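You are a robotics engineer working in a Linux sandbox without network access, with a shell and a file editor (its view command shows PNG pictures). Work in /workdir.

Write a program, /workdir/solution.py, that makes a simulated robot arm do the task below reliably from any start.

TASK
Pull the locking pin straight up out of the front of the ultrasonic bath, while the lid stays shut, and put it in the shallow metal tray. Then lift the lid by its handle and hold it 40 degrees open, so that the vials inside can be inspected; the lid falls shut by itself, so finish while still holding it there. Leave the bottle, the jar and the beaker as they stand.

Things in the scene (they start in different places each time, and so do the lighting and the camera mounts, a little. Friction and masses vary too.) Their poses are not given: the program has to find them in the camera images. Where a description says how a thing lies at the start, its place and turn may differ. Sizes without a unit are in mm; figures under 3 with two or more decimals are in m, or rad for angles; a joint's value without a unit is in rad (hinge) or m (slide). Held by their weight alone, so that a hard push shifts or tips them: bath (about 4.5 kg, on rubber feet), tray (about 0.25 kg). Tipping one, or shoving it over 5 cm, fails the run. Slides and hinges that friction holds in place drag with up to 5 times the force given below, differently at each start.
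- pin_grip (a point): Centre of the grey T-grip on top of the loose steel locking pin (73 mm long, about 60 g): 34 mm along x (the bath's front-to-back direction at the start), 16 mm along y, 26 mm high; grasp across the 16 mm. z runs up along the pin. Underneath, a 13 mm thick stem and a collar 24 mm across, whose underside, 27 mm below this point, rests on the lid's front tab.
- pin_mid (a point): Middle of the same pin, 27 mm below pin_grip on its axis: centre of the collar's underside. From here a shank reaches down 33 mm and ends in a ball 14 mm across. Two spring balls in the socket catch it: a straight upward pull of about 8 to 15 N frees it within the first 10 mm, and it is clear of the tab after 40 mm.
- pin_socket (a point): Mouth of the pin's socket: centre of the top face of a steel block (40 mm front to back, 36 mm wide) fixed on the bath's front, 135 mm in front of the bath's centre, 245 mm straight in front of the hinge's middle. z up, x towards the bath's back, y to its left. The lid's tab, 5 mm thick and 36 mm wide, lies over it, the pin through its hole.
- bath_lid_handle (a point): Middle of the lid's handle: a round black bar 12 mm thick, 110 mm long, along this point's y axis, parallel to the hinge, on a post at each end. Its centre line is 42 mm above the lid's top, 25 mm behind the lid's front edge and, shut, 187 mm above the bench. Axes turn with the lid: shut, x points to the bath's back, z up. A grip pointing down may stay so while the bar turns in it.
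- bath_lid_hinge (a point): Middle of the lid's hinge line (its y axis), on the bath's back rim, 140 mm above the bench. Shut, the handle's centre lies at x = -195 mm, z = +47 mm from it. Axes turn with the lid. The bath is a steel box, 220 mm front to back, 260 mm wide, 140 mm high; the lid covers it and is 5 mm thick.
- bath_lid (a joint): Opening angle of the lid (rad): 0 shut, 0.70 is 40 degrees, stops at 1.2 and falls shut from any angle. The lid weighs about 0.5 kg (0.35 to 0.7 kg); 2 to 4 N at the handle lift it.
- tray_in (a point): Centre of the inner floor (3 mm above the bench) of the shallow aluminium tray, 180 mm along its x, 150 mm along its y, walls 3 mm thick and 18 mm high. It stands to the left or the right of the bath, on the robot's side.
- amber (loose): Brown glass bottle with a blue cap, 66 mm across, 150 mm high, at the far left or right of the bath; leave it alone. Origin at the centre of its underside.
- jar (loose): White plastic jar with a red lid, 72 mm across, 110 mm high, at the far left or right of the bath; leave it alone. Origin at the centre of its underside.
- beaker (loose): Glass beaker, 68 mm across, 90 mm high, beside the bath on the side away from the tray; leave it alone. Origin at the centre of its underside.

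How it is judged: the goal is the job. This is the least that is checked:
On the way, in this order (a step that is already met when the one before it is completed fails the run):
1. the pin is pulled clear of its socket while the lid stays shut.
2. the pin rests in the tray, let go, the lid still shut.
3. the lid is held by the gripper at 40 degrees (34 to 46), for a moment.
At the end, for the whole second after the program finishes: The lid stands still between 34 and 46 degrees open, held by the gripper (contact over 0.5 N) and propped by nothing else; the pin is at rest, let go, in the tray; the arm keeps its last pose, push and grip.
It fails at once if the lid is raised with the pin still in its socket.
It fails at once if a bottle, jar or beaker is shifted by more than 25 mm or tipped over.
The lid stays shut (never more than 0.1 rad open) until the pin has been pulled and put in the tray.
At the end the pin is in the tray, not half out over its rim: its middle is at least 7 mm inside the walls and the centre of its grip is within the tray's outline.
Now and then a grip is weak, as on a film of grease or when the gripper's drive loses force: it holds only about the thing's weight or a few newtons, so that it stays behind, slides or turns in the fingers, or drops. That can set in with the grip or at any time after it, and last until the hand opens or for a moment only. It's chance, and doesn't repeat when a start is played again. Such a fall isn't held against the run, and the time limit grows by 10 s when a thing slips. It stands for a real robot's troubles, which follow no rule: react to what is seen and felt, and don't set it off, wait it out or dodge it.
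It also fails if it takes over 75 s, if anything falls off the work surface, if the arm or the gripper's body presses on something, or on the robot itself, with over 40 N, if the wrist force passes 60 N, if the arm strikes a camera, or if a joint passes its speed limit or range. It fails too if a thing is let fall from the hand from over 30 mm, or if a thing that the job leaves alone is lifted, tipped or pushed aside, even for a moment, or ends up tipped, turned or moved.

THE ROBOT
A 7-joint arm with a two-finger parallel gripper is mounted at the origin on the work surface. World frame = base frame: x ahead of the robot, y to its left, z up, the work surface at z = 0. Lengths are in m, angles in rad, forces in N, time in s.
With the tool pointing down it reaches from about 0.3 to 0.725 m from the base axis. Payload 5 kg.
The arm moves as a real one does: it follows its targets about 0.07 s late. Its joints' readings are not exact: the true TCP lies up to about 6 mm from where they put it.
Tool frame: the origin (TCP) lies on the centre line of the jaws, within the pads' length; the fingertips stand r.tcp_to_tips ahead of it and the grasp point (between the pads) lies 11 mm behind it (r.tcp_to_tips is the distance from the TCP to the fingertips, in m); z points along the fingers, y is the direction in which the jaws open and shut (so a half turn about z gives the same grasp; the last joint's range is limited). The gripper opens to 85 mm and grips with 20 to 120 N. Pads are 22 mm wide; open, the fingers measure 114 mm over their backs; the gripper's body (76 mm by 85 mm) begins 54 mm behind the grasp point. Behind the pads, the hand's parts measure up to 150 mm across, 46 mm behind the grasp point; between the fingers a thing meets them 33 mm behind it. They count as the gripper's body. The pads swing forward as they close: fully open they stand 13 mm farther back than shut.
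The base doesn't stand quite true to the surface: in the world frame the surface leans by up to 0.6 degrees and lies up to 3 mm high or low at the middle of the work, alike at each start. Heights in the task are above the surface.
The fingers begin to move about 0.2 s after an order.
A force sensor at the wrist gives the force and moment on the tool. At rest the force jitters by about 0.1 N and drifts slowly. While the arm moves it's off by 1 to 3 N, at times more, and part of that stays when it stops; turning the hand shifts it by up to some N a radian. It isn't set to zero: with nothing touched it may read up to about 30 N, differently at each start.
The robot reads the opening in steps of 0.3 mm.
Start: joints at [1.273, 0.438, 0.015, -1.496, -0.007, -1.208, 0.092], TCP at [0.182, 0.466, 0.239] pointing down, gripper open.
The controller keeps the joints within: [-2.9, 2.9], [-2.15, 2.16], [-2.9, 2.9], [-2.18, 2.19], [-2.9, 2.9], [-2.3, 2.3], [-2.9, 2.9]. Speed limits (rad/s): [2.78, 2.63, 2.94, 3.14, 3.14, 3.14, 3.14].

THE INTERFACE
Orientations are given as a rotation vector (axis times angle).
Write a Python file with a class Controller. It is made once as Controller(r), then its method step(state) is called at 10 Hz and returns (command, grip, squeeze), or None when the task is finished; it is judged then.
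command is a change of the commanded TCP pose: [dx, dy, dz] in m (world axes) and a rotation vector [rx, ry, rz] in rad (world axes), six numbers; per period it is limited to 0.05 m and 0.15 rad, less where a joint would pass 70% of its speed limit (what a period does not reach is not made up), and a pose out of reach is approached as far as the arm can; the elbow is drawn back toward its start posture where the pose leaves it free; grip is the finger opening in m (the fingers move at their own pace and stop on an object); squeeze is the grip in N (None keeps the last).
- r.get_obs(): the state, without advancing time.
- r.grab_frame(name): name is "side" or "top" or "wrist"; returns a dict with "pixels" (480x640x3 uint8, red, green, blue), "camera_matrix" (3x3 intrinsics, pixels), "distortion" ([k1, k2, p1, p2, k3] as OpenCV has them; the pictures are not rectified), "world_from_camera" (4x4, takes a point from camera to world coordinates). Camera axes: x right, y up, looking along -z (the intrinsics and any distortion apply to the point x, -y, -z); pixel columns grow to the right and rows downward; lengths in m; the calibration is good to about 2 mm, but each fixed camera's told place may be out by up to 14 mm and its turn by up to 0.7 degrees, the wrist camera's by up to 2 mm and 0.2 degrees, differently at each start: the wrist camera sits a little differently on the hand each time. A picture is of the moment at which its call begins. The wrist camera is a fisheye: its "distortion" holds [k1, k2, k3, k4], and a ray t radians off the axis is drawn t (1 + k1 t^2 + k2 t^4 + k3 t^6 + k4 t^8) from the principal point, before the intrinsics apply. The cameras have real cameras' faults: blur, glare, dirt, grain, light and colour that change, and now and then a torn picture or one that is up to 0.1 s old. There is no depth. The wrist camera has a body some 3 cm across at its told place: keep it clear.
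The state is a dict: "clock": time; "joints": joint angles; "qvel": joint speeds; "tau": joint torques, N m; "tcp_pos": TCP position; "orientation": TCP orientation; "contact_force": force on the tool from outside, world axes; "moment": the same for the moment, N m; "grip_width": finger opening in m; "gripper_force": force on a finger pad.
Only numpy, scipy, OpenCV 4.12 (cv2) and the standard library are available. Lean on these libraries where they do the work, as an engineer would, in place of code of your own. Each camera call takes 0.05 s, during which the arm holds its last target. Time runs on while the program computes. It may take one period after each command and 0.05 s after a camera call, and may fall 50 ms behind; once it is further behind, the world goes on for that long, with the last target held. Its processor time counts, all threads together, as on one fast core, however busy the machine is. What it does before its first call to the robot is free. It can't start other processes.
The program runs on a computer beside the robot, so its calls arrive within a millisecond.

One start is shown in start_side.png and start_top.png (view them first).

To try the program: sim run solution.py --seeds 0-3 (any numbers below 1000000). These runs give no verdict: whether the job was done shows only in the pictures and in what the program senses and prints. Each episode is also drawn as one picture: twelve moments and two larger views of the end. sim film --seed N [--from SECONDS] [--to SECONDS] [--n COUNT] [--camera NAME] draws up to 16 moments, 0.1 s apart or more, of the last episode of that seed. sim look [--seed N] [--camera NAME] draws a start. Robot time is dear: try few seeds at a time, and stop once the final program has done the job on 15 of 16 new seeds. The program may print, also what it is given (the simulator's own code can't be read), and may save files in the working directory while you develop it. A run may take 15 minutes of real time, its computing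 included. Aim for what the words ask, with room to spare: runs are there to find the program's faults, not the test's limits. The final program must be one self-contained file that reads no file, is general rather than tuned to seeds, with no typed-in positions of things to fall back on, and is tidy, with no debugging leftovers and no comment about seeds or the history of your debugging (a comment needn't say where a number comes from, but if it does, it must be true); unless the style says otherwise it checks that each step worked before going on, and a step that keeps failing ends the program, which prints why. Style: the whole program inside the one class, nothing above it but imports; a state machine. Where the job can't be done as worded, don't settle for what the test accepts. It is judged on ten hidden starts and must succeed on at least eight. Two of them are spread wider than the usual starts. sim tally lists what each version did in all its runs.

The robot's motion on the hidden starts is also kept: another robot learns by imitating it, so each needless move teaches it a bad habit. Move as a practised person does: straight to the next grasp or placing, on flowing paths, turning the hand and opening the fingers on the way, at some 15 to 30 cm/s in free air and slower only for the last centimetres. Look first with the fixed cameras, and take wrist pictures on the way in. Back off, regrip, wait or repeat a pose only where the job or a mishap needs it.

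View /workdir/start_side.png

View /workdir/start_top.png

```bash
cd /workdir; ls -la; sim --help; sim run --help; sim look --help; sim film --help; nproc; python3 -c "import cv2,scipy,numpy;print(cv2.__version__,scipy.__version__,numpy.__version__)"; python3 -c "import matplotlib"
```

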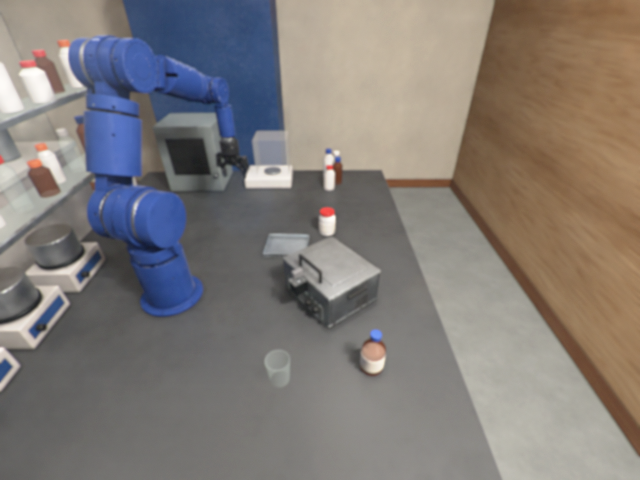

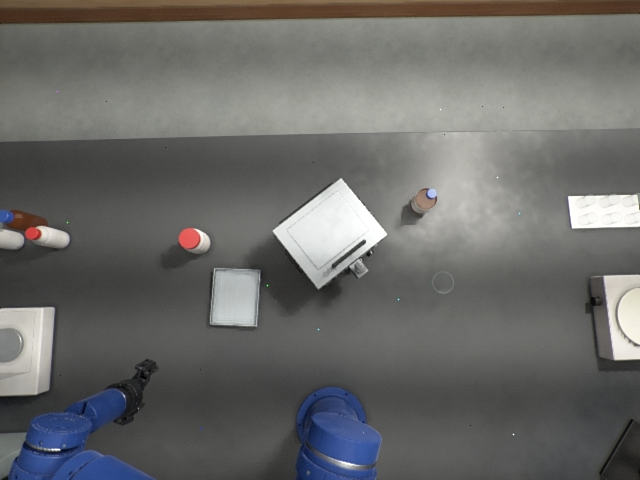

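```text
total 692
drwxr-xr-x  3 agent agent   4096 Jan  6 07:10 .
drwxr-xr-x 23 root  root    4096 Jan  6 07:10 ..
drwxr-xr-x  2 agent agent   4096 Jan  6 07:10 pics
-rw-r--r--  1 agent agent 340319 Jan  1  1970 start_side.png
-rw-r--r--  1 agent agent 350442 Jan  1  1970 start_top.png
usage: sim [-h] {run,look,film,tally} ...

positional arguments:
  {run,look,film,tally}

options:
  -h, --help            show this help message and exit
usage: sim run [-h] [--seeds SEEDS] [--film] program

positional arguments:
  program

options:
  -h, --help     show this help message and exit
  --seeds SEEDS
  --film
usage: sim look [-h] [--seed SEED] [--camera CAMERA]

options:
  -h, --help       show this help message and exit
  --seed SEED
  --camera CAMERA
usage: sim film [-h] [--seed SEED] [--from START] [--to STOP] [--n N]
                [--camera CAMERA]

options:
  -h, --help       show this help message and exit
  --seed SEED
  --from START
  --to STOP
  --n N
  --camera CAMERA
4
4.12.0 1.16.1 2.3.5
Traceback (most recent call last):
  File "<string>", line 1, in <module>
    import matplotlib
ModuleNotFoundError: No module named 'matplotlib'
```

```bash
cd /workdir; for s in 1 2 3 4; do sim look --seed $s --camera top; done; sim look --seed 1 --camera wrist; sim look --seed 1; ls pics; sim tally
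```

```text
picture: /workdir/pics/look_1.png
picture: /workdir/pics/look_2.png
picture: /workdir/pics/look_3.png
picture: /workdir/pics/look_4.png
picture: /workdir/pics/look_5.png
picture: /workdir/pics/look_6.png
look_1.png
look_2.png
look_3.png
look_4.png
look_5.png
look_6.png
no runs yet
```

```bash
cd /workdir; python3 -c "
import cv2,numpy as np
I=[cv2.imread(f'pics/look_{i}.png') for i in range(1,7)]
print([i.shape for i in I])
cv2.imwrite('m.png',np.vstack([np.hstack(I[:2]),np.hstack(I[2:4])]))"
```

View /workdir/m.png

View /workdir/pics/look_5.png

View /workdir/pics/look_6.png

```text
[(480, 640, 3), (480, 640, 3), (480, 640, 3), (480, 640, 3), (480, 640, 3), (480, 640, 3)]
```

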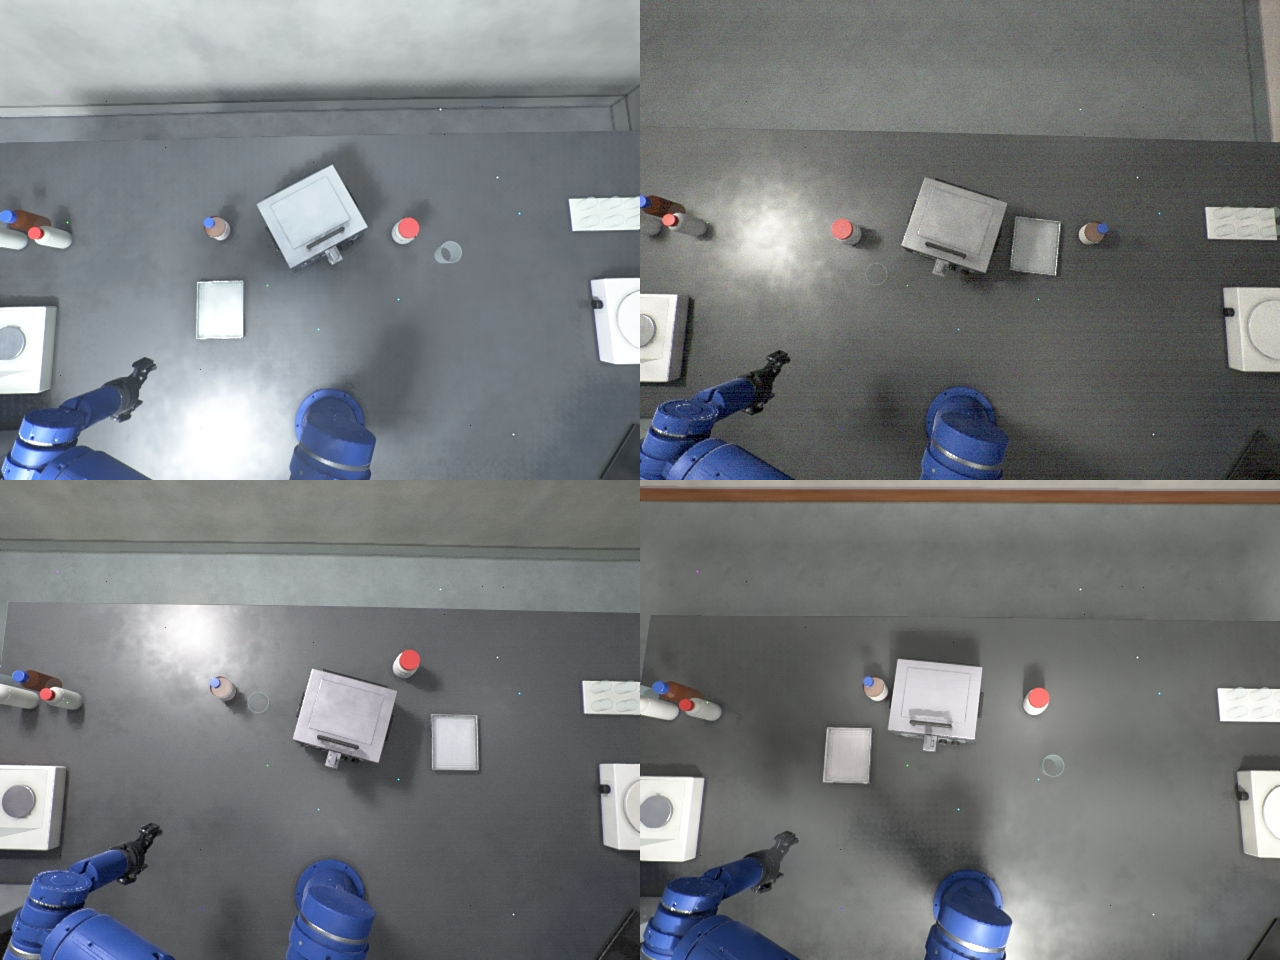

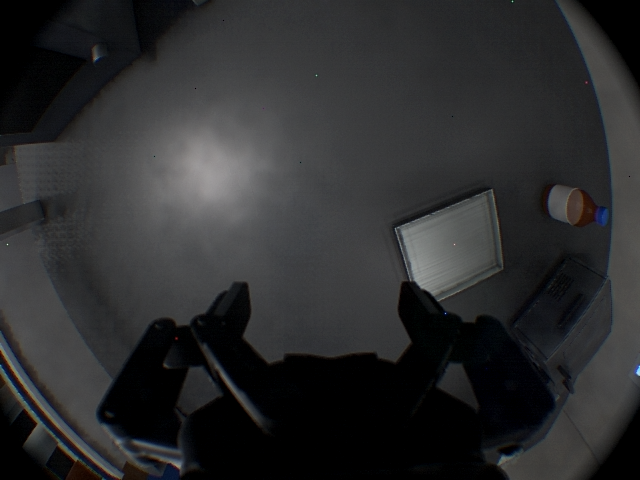

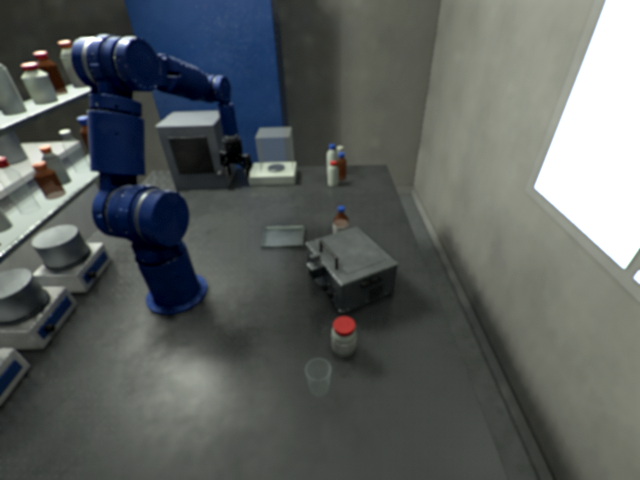

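```bash
cd /workdir; mkdir -p data; cat > dump.py <<'E'
import numpy as np, pickle, os, time
class Controller:
    def __init__(s,r):
        s.r=r
    def step(s,st):
        d={'st':st}
        for c in ('top','side','wrist'):
            d[c]=s.r.grab_frame(c)
        d['top2']=s.r.grab_frame('top')
        n=len(os.listdir('/workdir/data'))
        name='/workdir/data/s_%d_%d.pk'%(n,os.getpid())
        pickle.dump(d,open(name,'wb'))
        np.set_printoptions(precision=4,suppress=True)
        print(name, s.r.tcp_to_tips, [a for a in dir(s.r) if a[0]!='_'])
        if n<1:
          print(st)
          for c in ('top','side','wrist'): print({k:v for k,v in d[c].items() if k!='pixels'})
        return None
E
time sim run dump.py --seeds 0-3; ls data
```

```text
seed 0: ran (1.5 s)
  peaks (forces smoothed over 0.04 s; joint_speed as a share of its limit): {'wrist_N': 0.06, 'joint_speed': 0.0}
  printed:
    /workdir/data/s_3_1259.pk 0.008 ['Unreachable', 'get_obs', 'grab_frame', 'tcp_to_tips']
seed 1: ran (1.5 s)
  peaks (forces smoothed over 0.04 s; joint_speed as a share of its limit): {'wrist_N': 0.06, 'joint_speed': 0.0}
  printed:
    /workdir/data/s_2_1258.pk 0.008 ['Unreachable', 'get_obs', 'grab_frame', 'tcp_to_tips']
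seed 2: ran (1.5 s)
  peaks (forces smoothed over 0.04 s; joint_speed as a share of its limit): {'wrist_N': 0.06, 'joint_speed': 0.0}
  printed:
    /workdir/data/s_1_1263.pk 0.008 ['Unreachable', 'get_obs', 'grab_frame', 'tcp_to_tips']
seed 3: ran (1.5 s)
  peaks (forces smoothed over 0.04 s; joint_speed as a share of its limit): {'wrist_N': 0.06, 'joint_speed': 0.0}
  printed:
    /workdir/data/s_0_1262.pk 0.008 ['Unreachable', 'get_obs', 'grab_frame', 'tcp_to_tips']
    {'clock': 0.0, 'joints': array([ 1.2733,  0.4381,  0.0151, -1.4968, -0.0067, -1.208 ,  0.0917]), 'qvel': array([ 0.0002,  0.0012, -0.0004, -0.0012, -0.0004, -0.0014,  0.0002]), 'tau': array([  0.2013, -52.7883,  -3.3948,  25.9703,  -1.0732,  -0.0198,
             0.0094]), 'tcp_pos': array([0.1819, 0.4653, 0.2388]), 'orientation': array([ 2.5939,  1.771 , -0.0017]), 'contact_force': array([ 2.6439, -0.0106,  0.247 ]), 'moment': array([-0.    , -0.0372, -0.0218]), 'gripper_force': 0.0, 'grip_width': 0.08544600000000001}
    {'camera_matrix': array([[392.7 ,   0.  , 324.58],
           [  0.  , 392.06, 242.39],
           [  0.  ,   0.  ,   1.  ]]), 'distortion': array([-0.054 ,  0.0604, -0.0001,  0.0004, -0.0197]), 'world_from_camera': array([[ 0.0236,  0.9935, -0.1114,  0.4021],
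           [-0.9996,  0.0221, -0.0147, -0.0007],
           [-0.0121,  0.1117,  0.9937,  1.2881],
           [ 0.    ,  0.    ,  0.    ,  1.    ]])}
    {'camera_matrix': array([[332.2857,   0.    , 325.7857],
           [  0.    , 332.2857, 260.6429],
           [  0.    ,   0.    ,   1.    ]]), 'distortion': array([-0.0284,  0.    ,  0.    ,  0.    ,  0.    ]), 'world_from_camera': array([[ 0.9999, -0.008 , -0.012 ,  0.5314],
           [-0.0044,  0.6214, -0.7835, -0.874 ],
           [ 0.0137,  0.7835,  0.6213,  0.8191],
           [ 0.    ,  0.    ,  0.    ,  1.    ]])}
    {'camera_matrix': array([[265.145,   0.   , 315.96 ],
           [  0.   , 265.475, 238.75 ],
           [  0.   ,   0.   ,   1.   ]]), 'distortion': array([-0.0184, -0.0012, -0.0013,  0.    ]), 'world_from_camera': array([[ 0.9314,  0.3494,  0.1015,  0.2009],
           [-0.3639,  0.8947,  0.2592,  0.5332],
           [-0.0003, -0.2783,  0.9605,  0.3723],
           [ 0.    ,  0.    ,  0.    ,  1.    ]])}
4 run
s_0_1262.pk
s_1_1263.pk
s_2_1258.pk
s_3_1259.pk

real	0m14.861s
user	0m0.031s
sys	0m0.020s
```

```bash
cd /workdir; for s in $(seq 10 49); do sim look --seed $s --camera top >/dev/null; done; ls pics | wc -l; mkdir -p tops; for i in $(seq 7 46); do mv pics/look_$i.png tops/t_$((i+3)).png; done; python3 -c "
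import cv2,numpy as np,pickle,glob
from scipy.spatial.transform import Rotation as R
np.set_printoptions(precision=4,suppress=True)
for f in sorted(glob.glob('data/s_*')):
    d=pickle.load(open(f,'rb'));st=d['st'];T=d['wrist']['world_from_camera'];Q=R.from_rotvec(st['orientation']).as_matrix()
    print(st['tcp_pos'],Q.T@(T[:3,3]-st['tcp_pos']),R.from_matrix(Q.T@T[:3,:3]).as_rotvec(),d['top']['world_from_camera'][:3,3],d['top']['world_from_camera'][:3,2])
I=[cv2.imread(f'tops/t_{i}.png')[110:390,140:500] for i in range(10,50)]
for k in range(2):
  cv2.imwrite(f'm{k}.png',np.vstack([np.hstack(I[20*k+5*j:20*k+5*j+5]) for j in range(4)]))"
```

View /workdir/m0.png

View /workdir/m1.png

```text
46
[0.1819 0.4653 0.2388] [ 0.0699 -0.0071 -0.1337] [2.0714 2.0708 0.2929] [ 0.4021 -0.0007  1.2881] [-0.1114 -0.0147  0.9937]
[0.1819 0.4653 0.2388] [ 0.0699 -0.0071 -0.1337] [2.0714 2.0708 0.2929] [0.39   0.0156 1.2889] [-0.1451  0.0138  0.9893]
[0.1819 0.4653 0.2388] [ 0.0699 -0.0071 -0.1337] [2.0714 2.0708 0.2929] [0.3716 0.0026 1.2745] [-0.1463 -0.0149  0.9891]
[0.1819 0.4653 0.2388] [ 0.0699 -0.0071 -0.1337] [2.0714 2.0708 0.2929] [ 0.3991 -0.0108  1.2598] [-0.1367 -0.006   0.9906]
```

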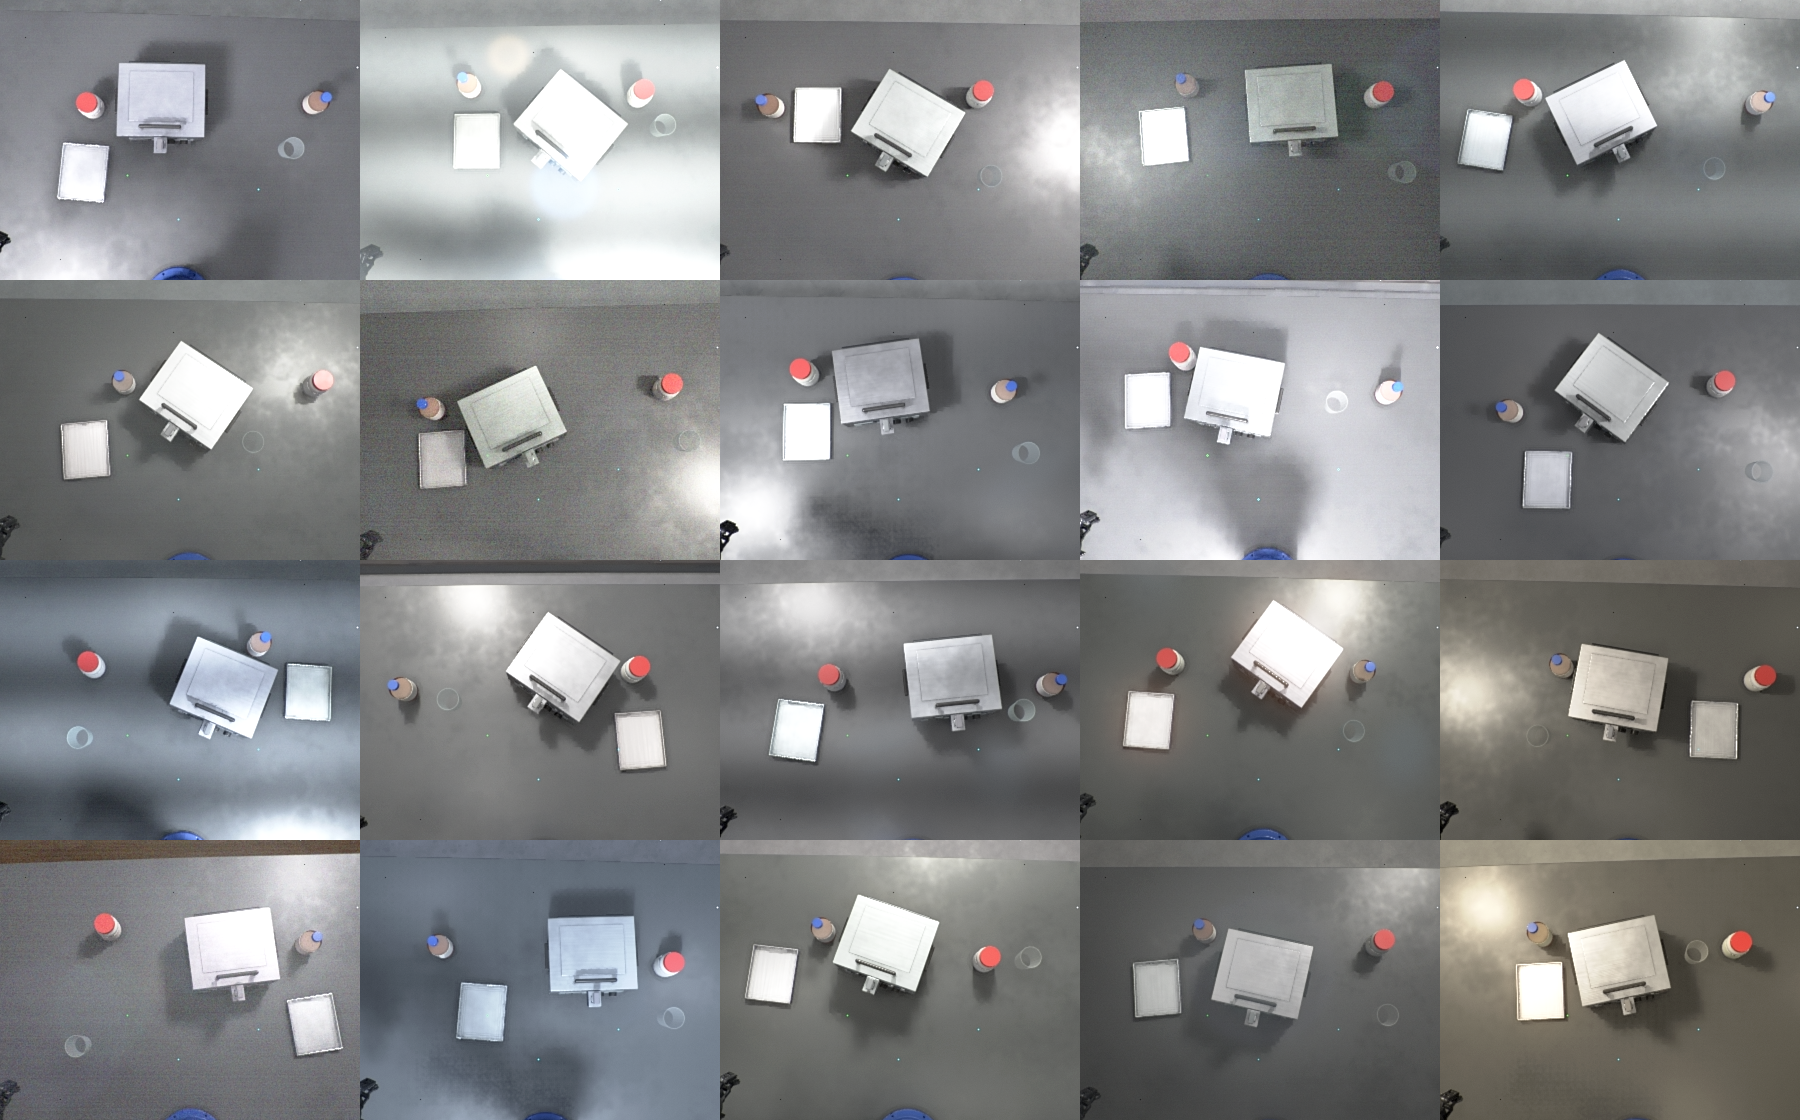

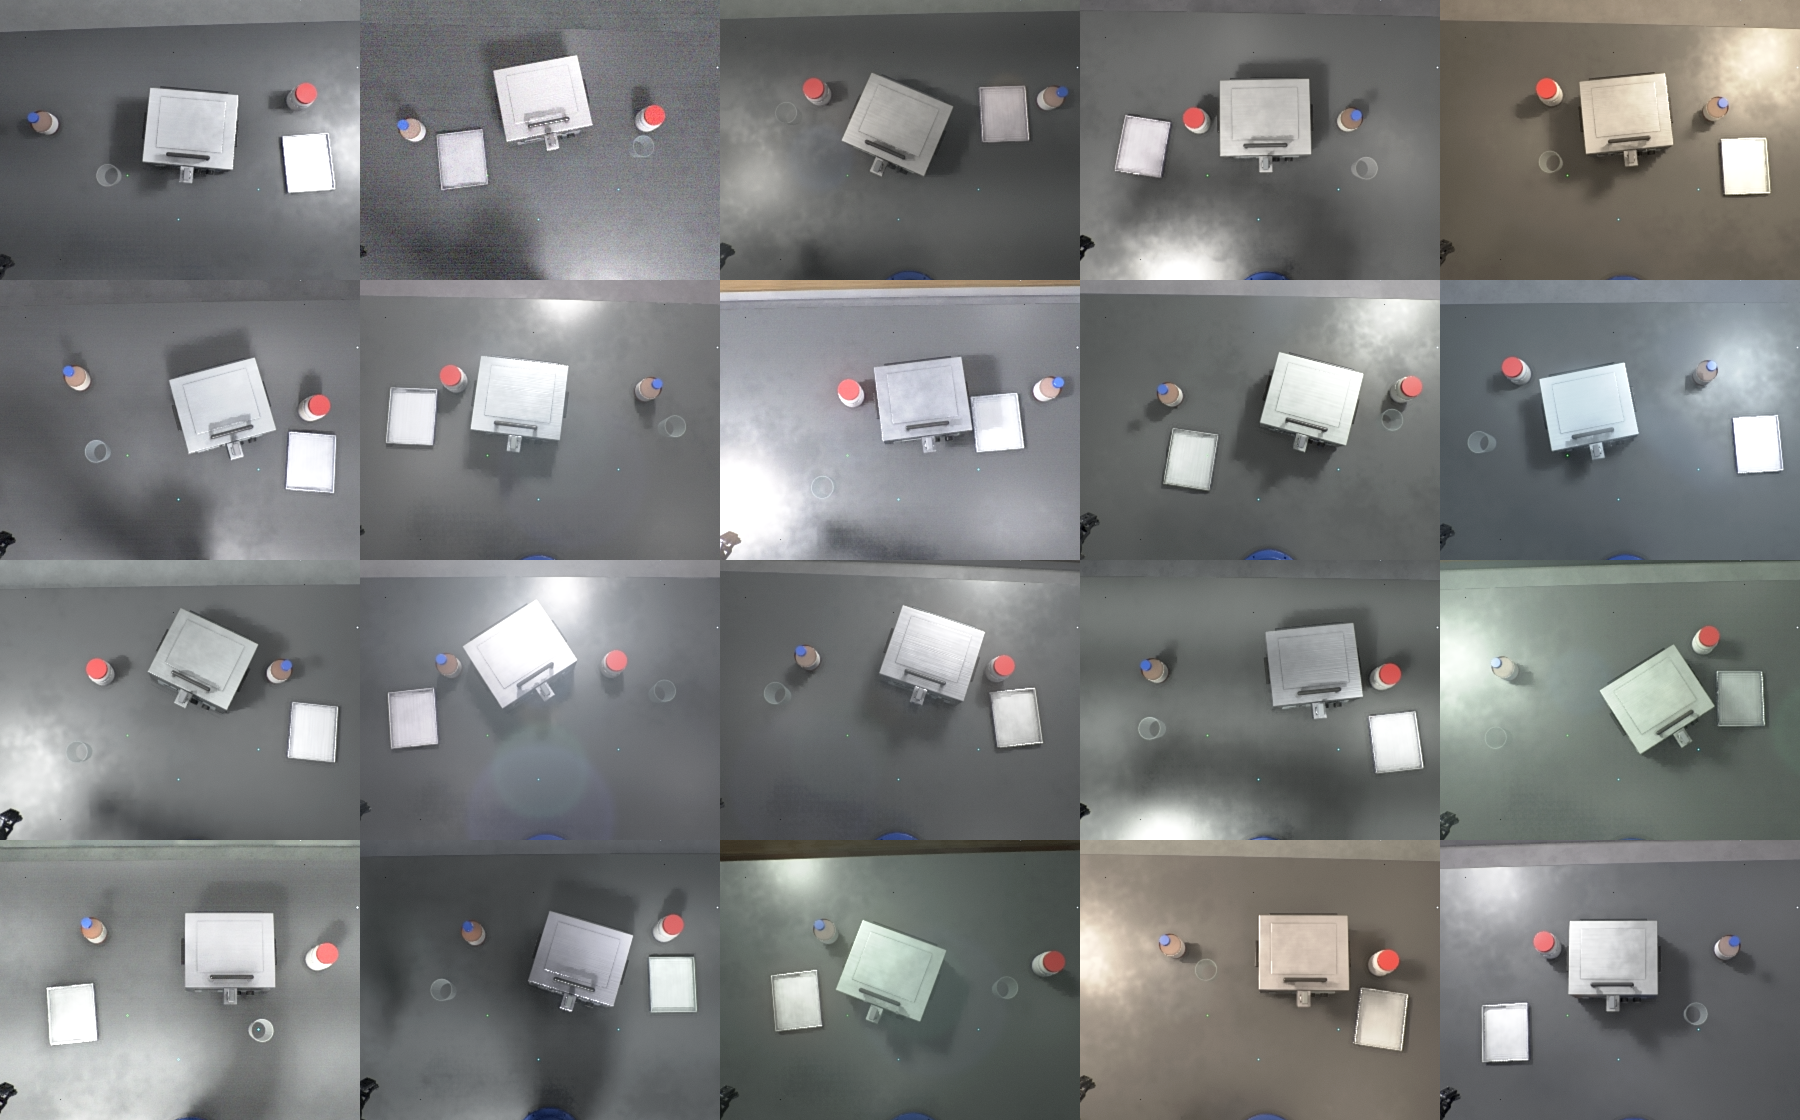

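```bash
cd /workdir; cat > vis.py <<'E'
import cv2, numpy as np
class V:
    @staticmethod
    def project(frame, pts, fisheye=False):
        T=frame['world_from_camera']
        c=(np.asarray(pts,float).reshape(-1,3)-T[:3,3])@T[:3,:3]*(1,-1,-1)
        K,D=np.asarray(frame['camera_matrix'],float),np.asarray(frame['distortion'],float)
        if fisheye:
            rho=np.hypot(c[:,0],c[:,1])+1e-12
            t=np.arctan2(rho,c[:,2])
            xy=c[:,:2]*(t*np.polyval([*D[3::-1],1],t*t)/rho)[:,None]
            return xy*(K[0,0],K[1,1])+K[:2,2]
        return cv2.projectPoints(c[:,None],np.zeros(3),np.zeros(3),K,D)[0][:,0]
    def plan_view(s,frame,img,z):
        n=(216,328); 
        gx,gy=np.meshgrid(0.10+0.004*(np.arange(n[0]//8)*8+3.5),-0.654+0.004*(np.arange(n[1]//8)*8+3.5))
        uv=s.project(frame,np.dstack([gx,gy,np.full_like(gx,z)])).reshape(*gx.shape,2).astype(np.float32)
        return cv2.remap(img,cv2.resize(uv,n),None,cv2.INTER_LINEAR,borderMode=cv2.BORDER_REPLICATE)
    def find_rect(s,frame,size,z,yaws,allowed):
        gray=cv2.GaussianBlur(cv2.cvtColor(frame['pixels'],cv2.COLOR_RGB2GRAY).astype(np.float32),(0,0),0.8)
        view=s.plan_view(frame,gray,z)
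        gx=cv2.Sobel(view,-1,1,0)/8; gy=cv2.Sobel(view,-1,0,1)/8
        norm=np.sqrt(gx*gx+gy*gy+16); g=np.dstack([gx/norm,gy/norm])
        h,w=view.shape
        X,Y=np.meshgrid(0.10+0.004*np.arange(w),-0.654+0.004*np.arange(h))
        ok=allowed(X,Y)
        half=np.array(size)/2/0.004
        best=(-1,)
        for yaw in yaws:
            ax=np.array([[np.cos(yaw),np.sin(yaw)],[-np.sin(yaw),np.cos(yaw)]])
            score=np.ones((h,w),np.float32)
            for k in (0,1):
                across=g@ax[k].astype(np.float32); along=g@ax[1-k].astype(np.float32)
                e=across*np.clip(1-1.5*np.abs(along),0,1)
                r=int(half[1-k])-1
                ker=np.zeros((2*r+1,2*r+1),np.float32)
                for t in np.arange(-r,r+.1,1.): 
                    p=np.rint(r+t*ax[1-k]).astype(int); ker[p[1],p[0]]+=1/(2*r+1)
                line=cv2.filter2D(e,-1,ker)
                for sg in (-1,1):
                    d=sg*half[k]*ax[k]
                    side=cv2.warpAffine(line,np.float32([[1,0,-d[0]],[0,1,-d[1]]]),(w,h))*(-sg)
                    score*=np.maximum(side,-0.6*side)+0.05
            score*=ok
            i=np.unravel_index(score.argmax(),score.shape)
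            if score[i]>best[0]: best=(score[i],X[i],Y[i],yaw)
        return np.array(best[1:]),best[0]**.25
E
cat > t1.py <<'E'
from vis import *
import pickle,time
cv2.setNumThreads(1)
v=V(); d=pickle.load(open('data/s_0_1262.pk','rb'))['top']
d['world_from_camera'][2,3]=1.275
out=[]
for i in range(10,50):
    f=dict(d); im=cv2.imread(f'tops/t_{i}.png'); f['pixels']=im[:,:,::-1].copy()
    t=time.time()
    b,sb=v.find_rect(f,(.22,.26),.145,np.radians(np.arange(-66,67,3)),lambda x,y:(np.hypot(x,y)>.35)&(np.abs(y)<.45))
    tr,st=v.find_rect(f,(.183,.153),.018,np.radians(np.arange(-44,45,4)),lambda x,y:(np.hypot(x-b[0],y-b[1])>.18)&(np.hypot(x,y)<.8))
    print(i,b.round(3),round(sb,2),tr.round(3),round(st,2),round(np.hypot(*tr[:2]),2),round(time.time()-t,2))
    for p,sz,z in((b,(.22,.26),.145),(tr,(.183,.153),.018)):
        c,s=np.cos(p[2]),np.sin(p[2])
        P=[[p[0]+c*a*sz[0]/2-s*e*sz[1]/2,p[1]+s*a*sz[0]/2+c*e*sz[1]/2,z] for a,e in((1,1),(1,-1),(-1,-1),(-1,1))]
        cv2.polylines(im,[np.rint(v.project(f,P)).astype(np.int32)],True,(0,0,255))
    out.append(im[130:360,160:480])
cv2.imwrite('m0.png',np.vstack([np.hstack(out[5*j:5*j+5]) for j in range(8)]))
E
python3 t1.py
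```

View /workdir/m0.png

```text
10 [0.628 0.09  0.   ] 0.93 [ 0.408  0.342 -0.07 ] 0.91 0.53 3.09
11 [ 0.556 -0.058 -0.681] 0.79 [0.512 0.238 0.   ] 0.87 0.56 3.03
12 [ 0.56   0.006 -0.524] 0.9 [0.596 0.302 0.   ] 0.96 0.67 2.99
13 [ 0.62  -0.058  0.105] 0.9 [0.528 0.346 0.14 ] 0.89 0.63 2.98
14 [0.588 0.09  0.471] 0.91 [ 0.512  0.474 -0.14 ] 0.88 0.7 3.01
15 [ 0.584 -0.014 -0.576] 0.92 [0.416 0.334 0.14 ] 0.87 0.53 3.09
16 [0.516 0.114 0.471] 0.83 [0.384 0.342 0.07 ] 0.82 0.51 3.2
17 [0.624 0.09  0.157] 0.94 [0.476 0.334 0.07 ] 0.95 0.58 3.19
18 [ 0.592  0.106 -0.209] 0.84 [0.576 0.402 0.07 ] 0.92 0.7 3.09
19 [ 0.604  0.058 -0.628] 0.85 [0.324 0.258 0.   ] 0.94 0.41 3.0
20 [ 0.548 -0.098 -0.367] 0.88 [ 0.556 -0.382 -0.07 ] 0.83 0.67 3.0
21 [ 0.608 -0.034 -0.576] 0.9 [ 0.4  -0.29  0.07] 0.88 0.49 3.1
22 [ 0.58  -0.118  0.105] 0.9 [ 0.416  0.366 -0.14 ] 0.87 0.55 3.15
23 [ 0.648 -0.046 -0.628] 0.84 [ 0.448  0.39  -0.07 ] 0.94 0.59 3.12
24 [ 0.544  0.034 -0.157] 0.92 [ 0.432 -0.266  0.   ] 0.91 0.51 3.08
25 [ 0.604 -0.118  0.157] 0.85 [ 0.388 -0.398  0.14 ] 0.82 0.56 3.0
26 [ 0.588 -0.122  0.052] 0.84 [ 0.412  0.218 -0.07 ] 0.9 0.47 3.03
27 [ 0.62   0.074 -0.314] 0.93 [ 0.532  0.454 -0.07 ] 0.9 0.7 3.01
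28 [ 0.528  0.022 -0.209] 0.9 [0.488 0.366 0.14 ] 0.87 0.61 3.09
29 [0.568 0.034 0.209] 0.93 [0.48  0.294 0.07 ] 0.94 0.56 3.07
30 [ 0.544 -0.002 -0.052] 0.92 [ 0.456 -0.382  0.07 ] 0.82 0.59 3.07
31 [0.632 0.026 0.209] 0.87 [0.452 0.282 0.14 ] 0.9 0.53 3.15
32 [ 0.556  0.038 -0.367] 0.97 [ 0.612 -0.302  0.07 ] 0.93 0.68 3.14
33 [0.576 0.018 0.052] 0.96 [ 0.492  0.414 -0.14 ] 0.89 0.64 3.0
34 [0.584 0.014 0.105] 0.77 [ 0.444 -0.37   0.07 ] 0.91 0.58 3.01
35 [ 0.552 -0.09   0.262] 0.88 [ 0.392 -0.39  -0.07 ] 0.94 0.55 3.16
36 [ 0.572  0.09  -0.105] 0.92 [0.524 0.454 0.   ] 0.92 0.69 3.31
37 [ 0.572 -0.034  0.157] 0.9 [ 0.52  -0.282  0.14 ] 0.9 0.59 3.04
38 [ 0.576 -0.118 -0.209] 0.9 [ 0.388  0.25  -0.14 ] 0.88 0.46 2.93
39 [0.544 0.122 0.209] 0.89 [ 0.452 -0.41   0.07 ] 0.88 0.61 2.9
40 [ 0.632 -0.034 -0.419] 0.87 [ 0.428 -0.394 -0.07 ] 0.95 0.58 2.91
41 [0.644 0.094 0.576] 0.91 [0.452 0.442 0.14 ] 0.93 0.63 2.97
42 [ 0.652 -0.062 -0.314] 0.9 [ 0.472 -0.342  0.14 ] 0.88 0.58 2.98
43 [ 0.616 -0.126  0.105] 0.89 [ 0.392 -0.402  0.14 ] 0.92 0.56 2.99
44 [ 0.516 -0.078  0.576] 0.92 [ 0.536 -0.354  0.   ] 0.87 0.64 2.95
45 [ 0.6   -0.114  0.   ] 0.94 [0.404 0.378 0.14 ] 0.89 0.55 2.94
46 [ 0.572 -0.086 -0.262] 0.86 [ 0.516 -0.394  0.   ] 0.92 0.65 2.96
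47 [ 0.536  0.058 -0.314] 0.93 [0.448 0.366 0.14 ] 0.88 0.58 2.92
48 [ 0.592 -0.094  0.   ] 0.94 [ 0.404 -0.354 -0.14 ] 0.89 0.54 3.0
49 [0.572 0.054 0.   ] 0.91 [0.344 0.398 0.07 ] 0.93 0.53 3.07
```

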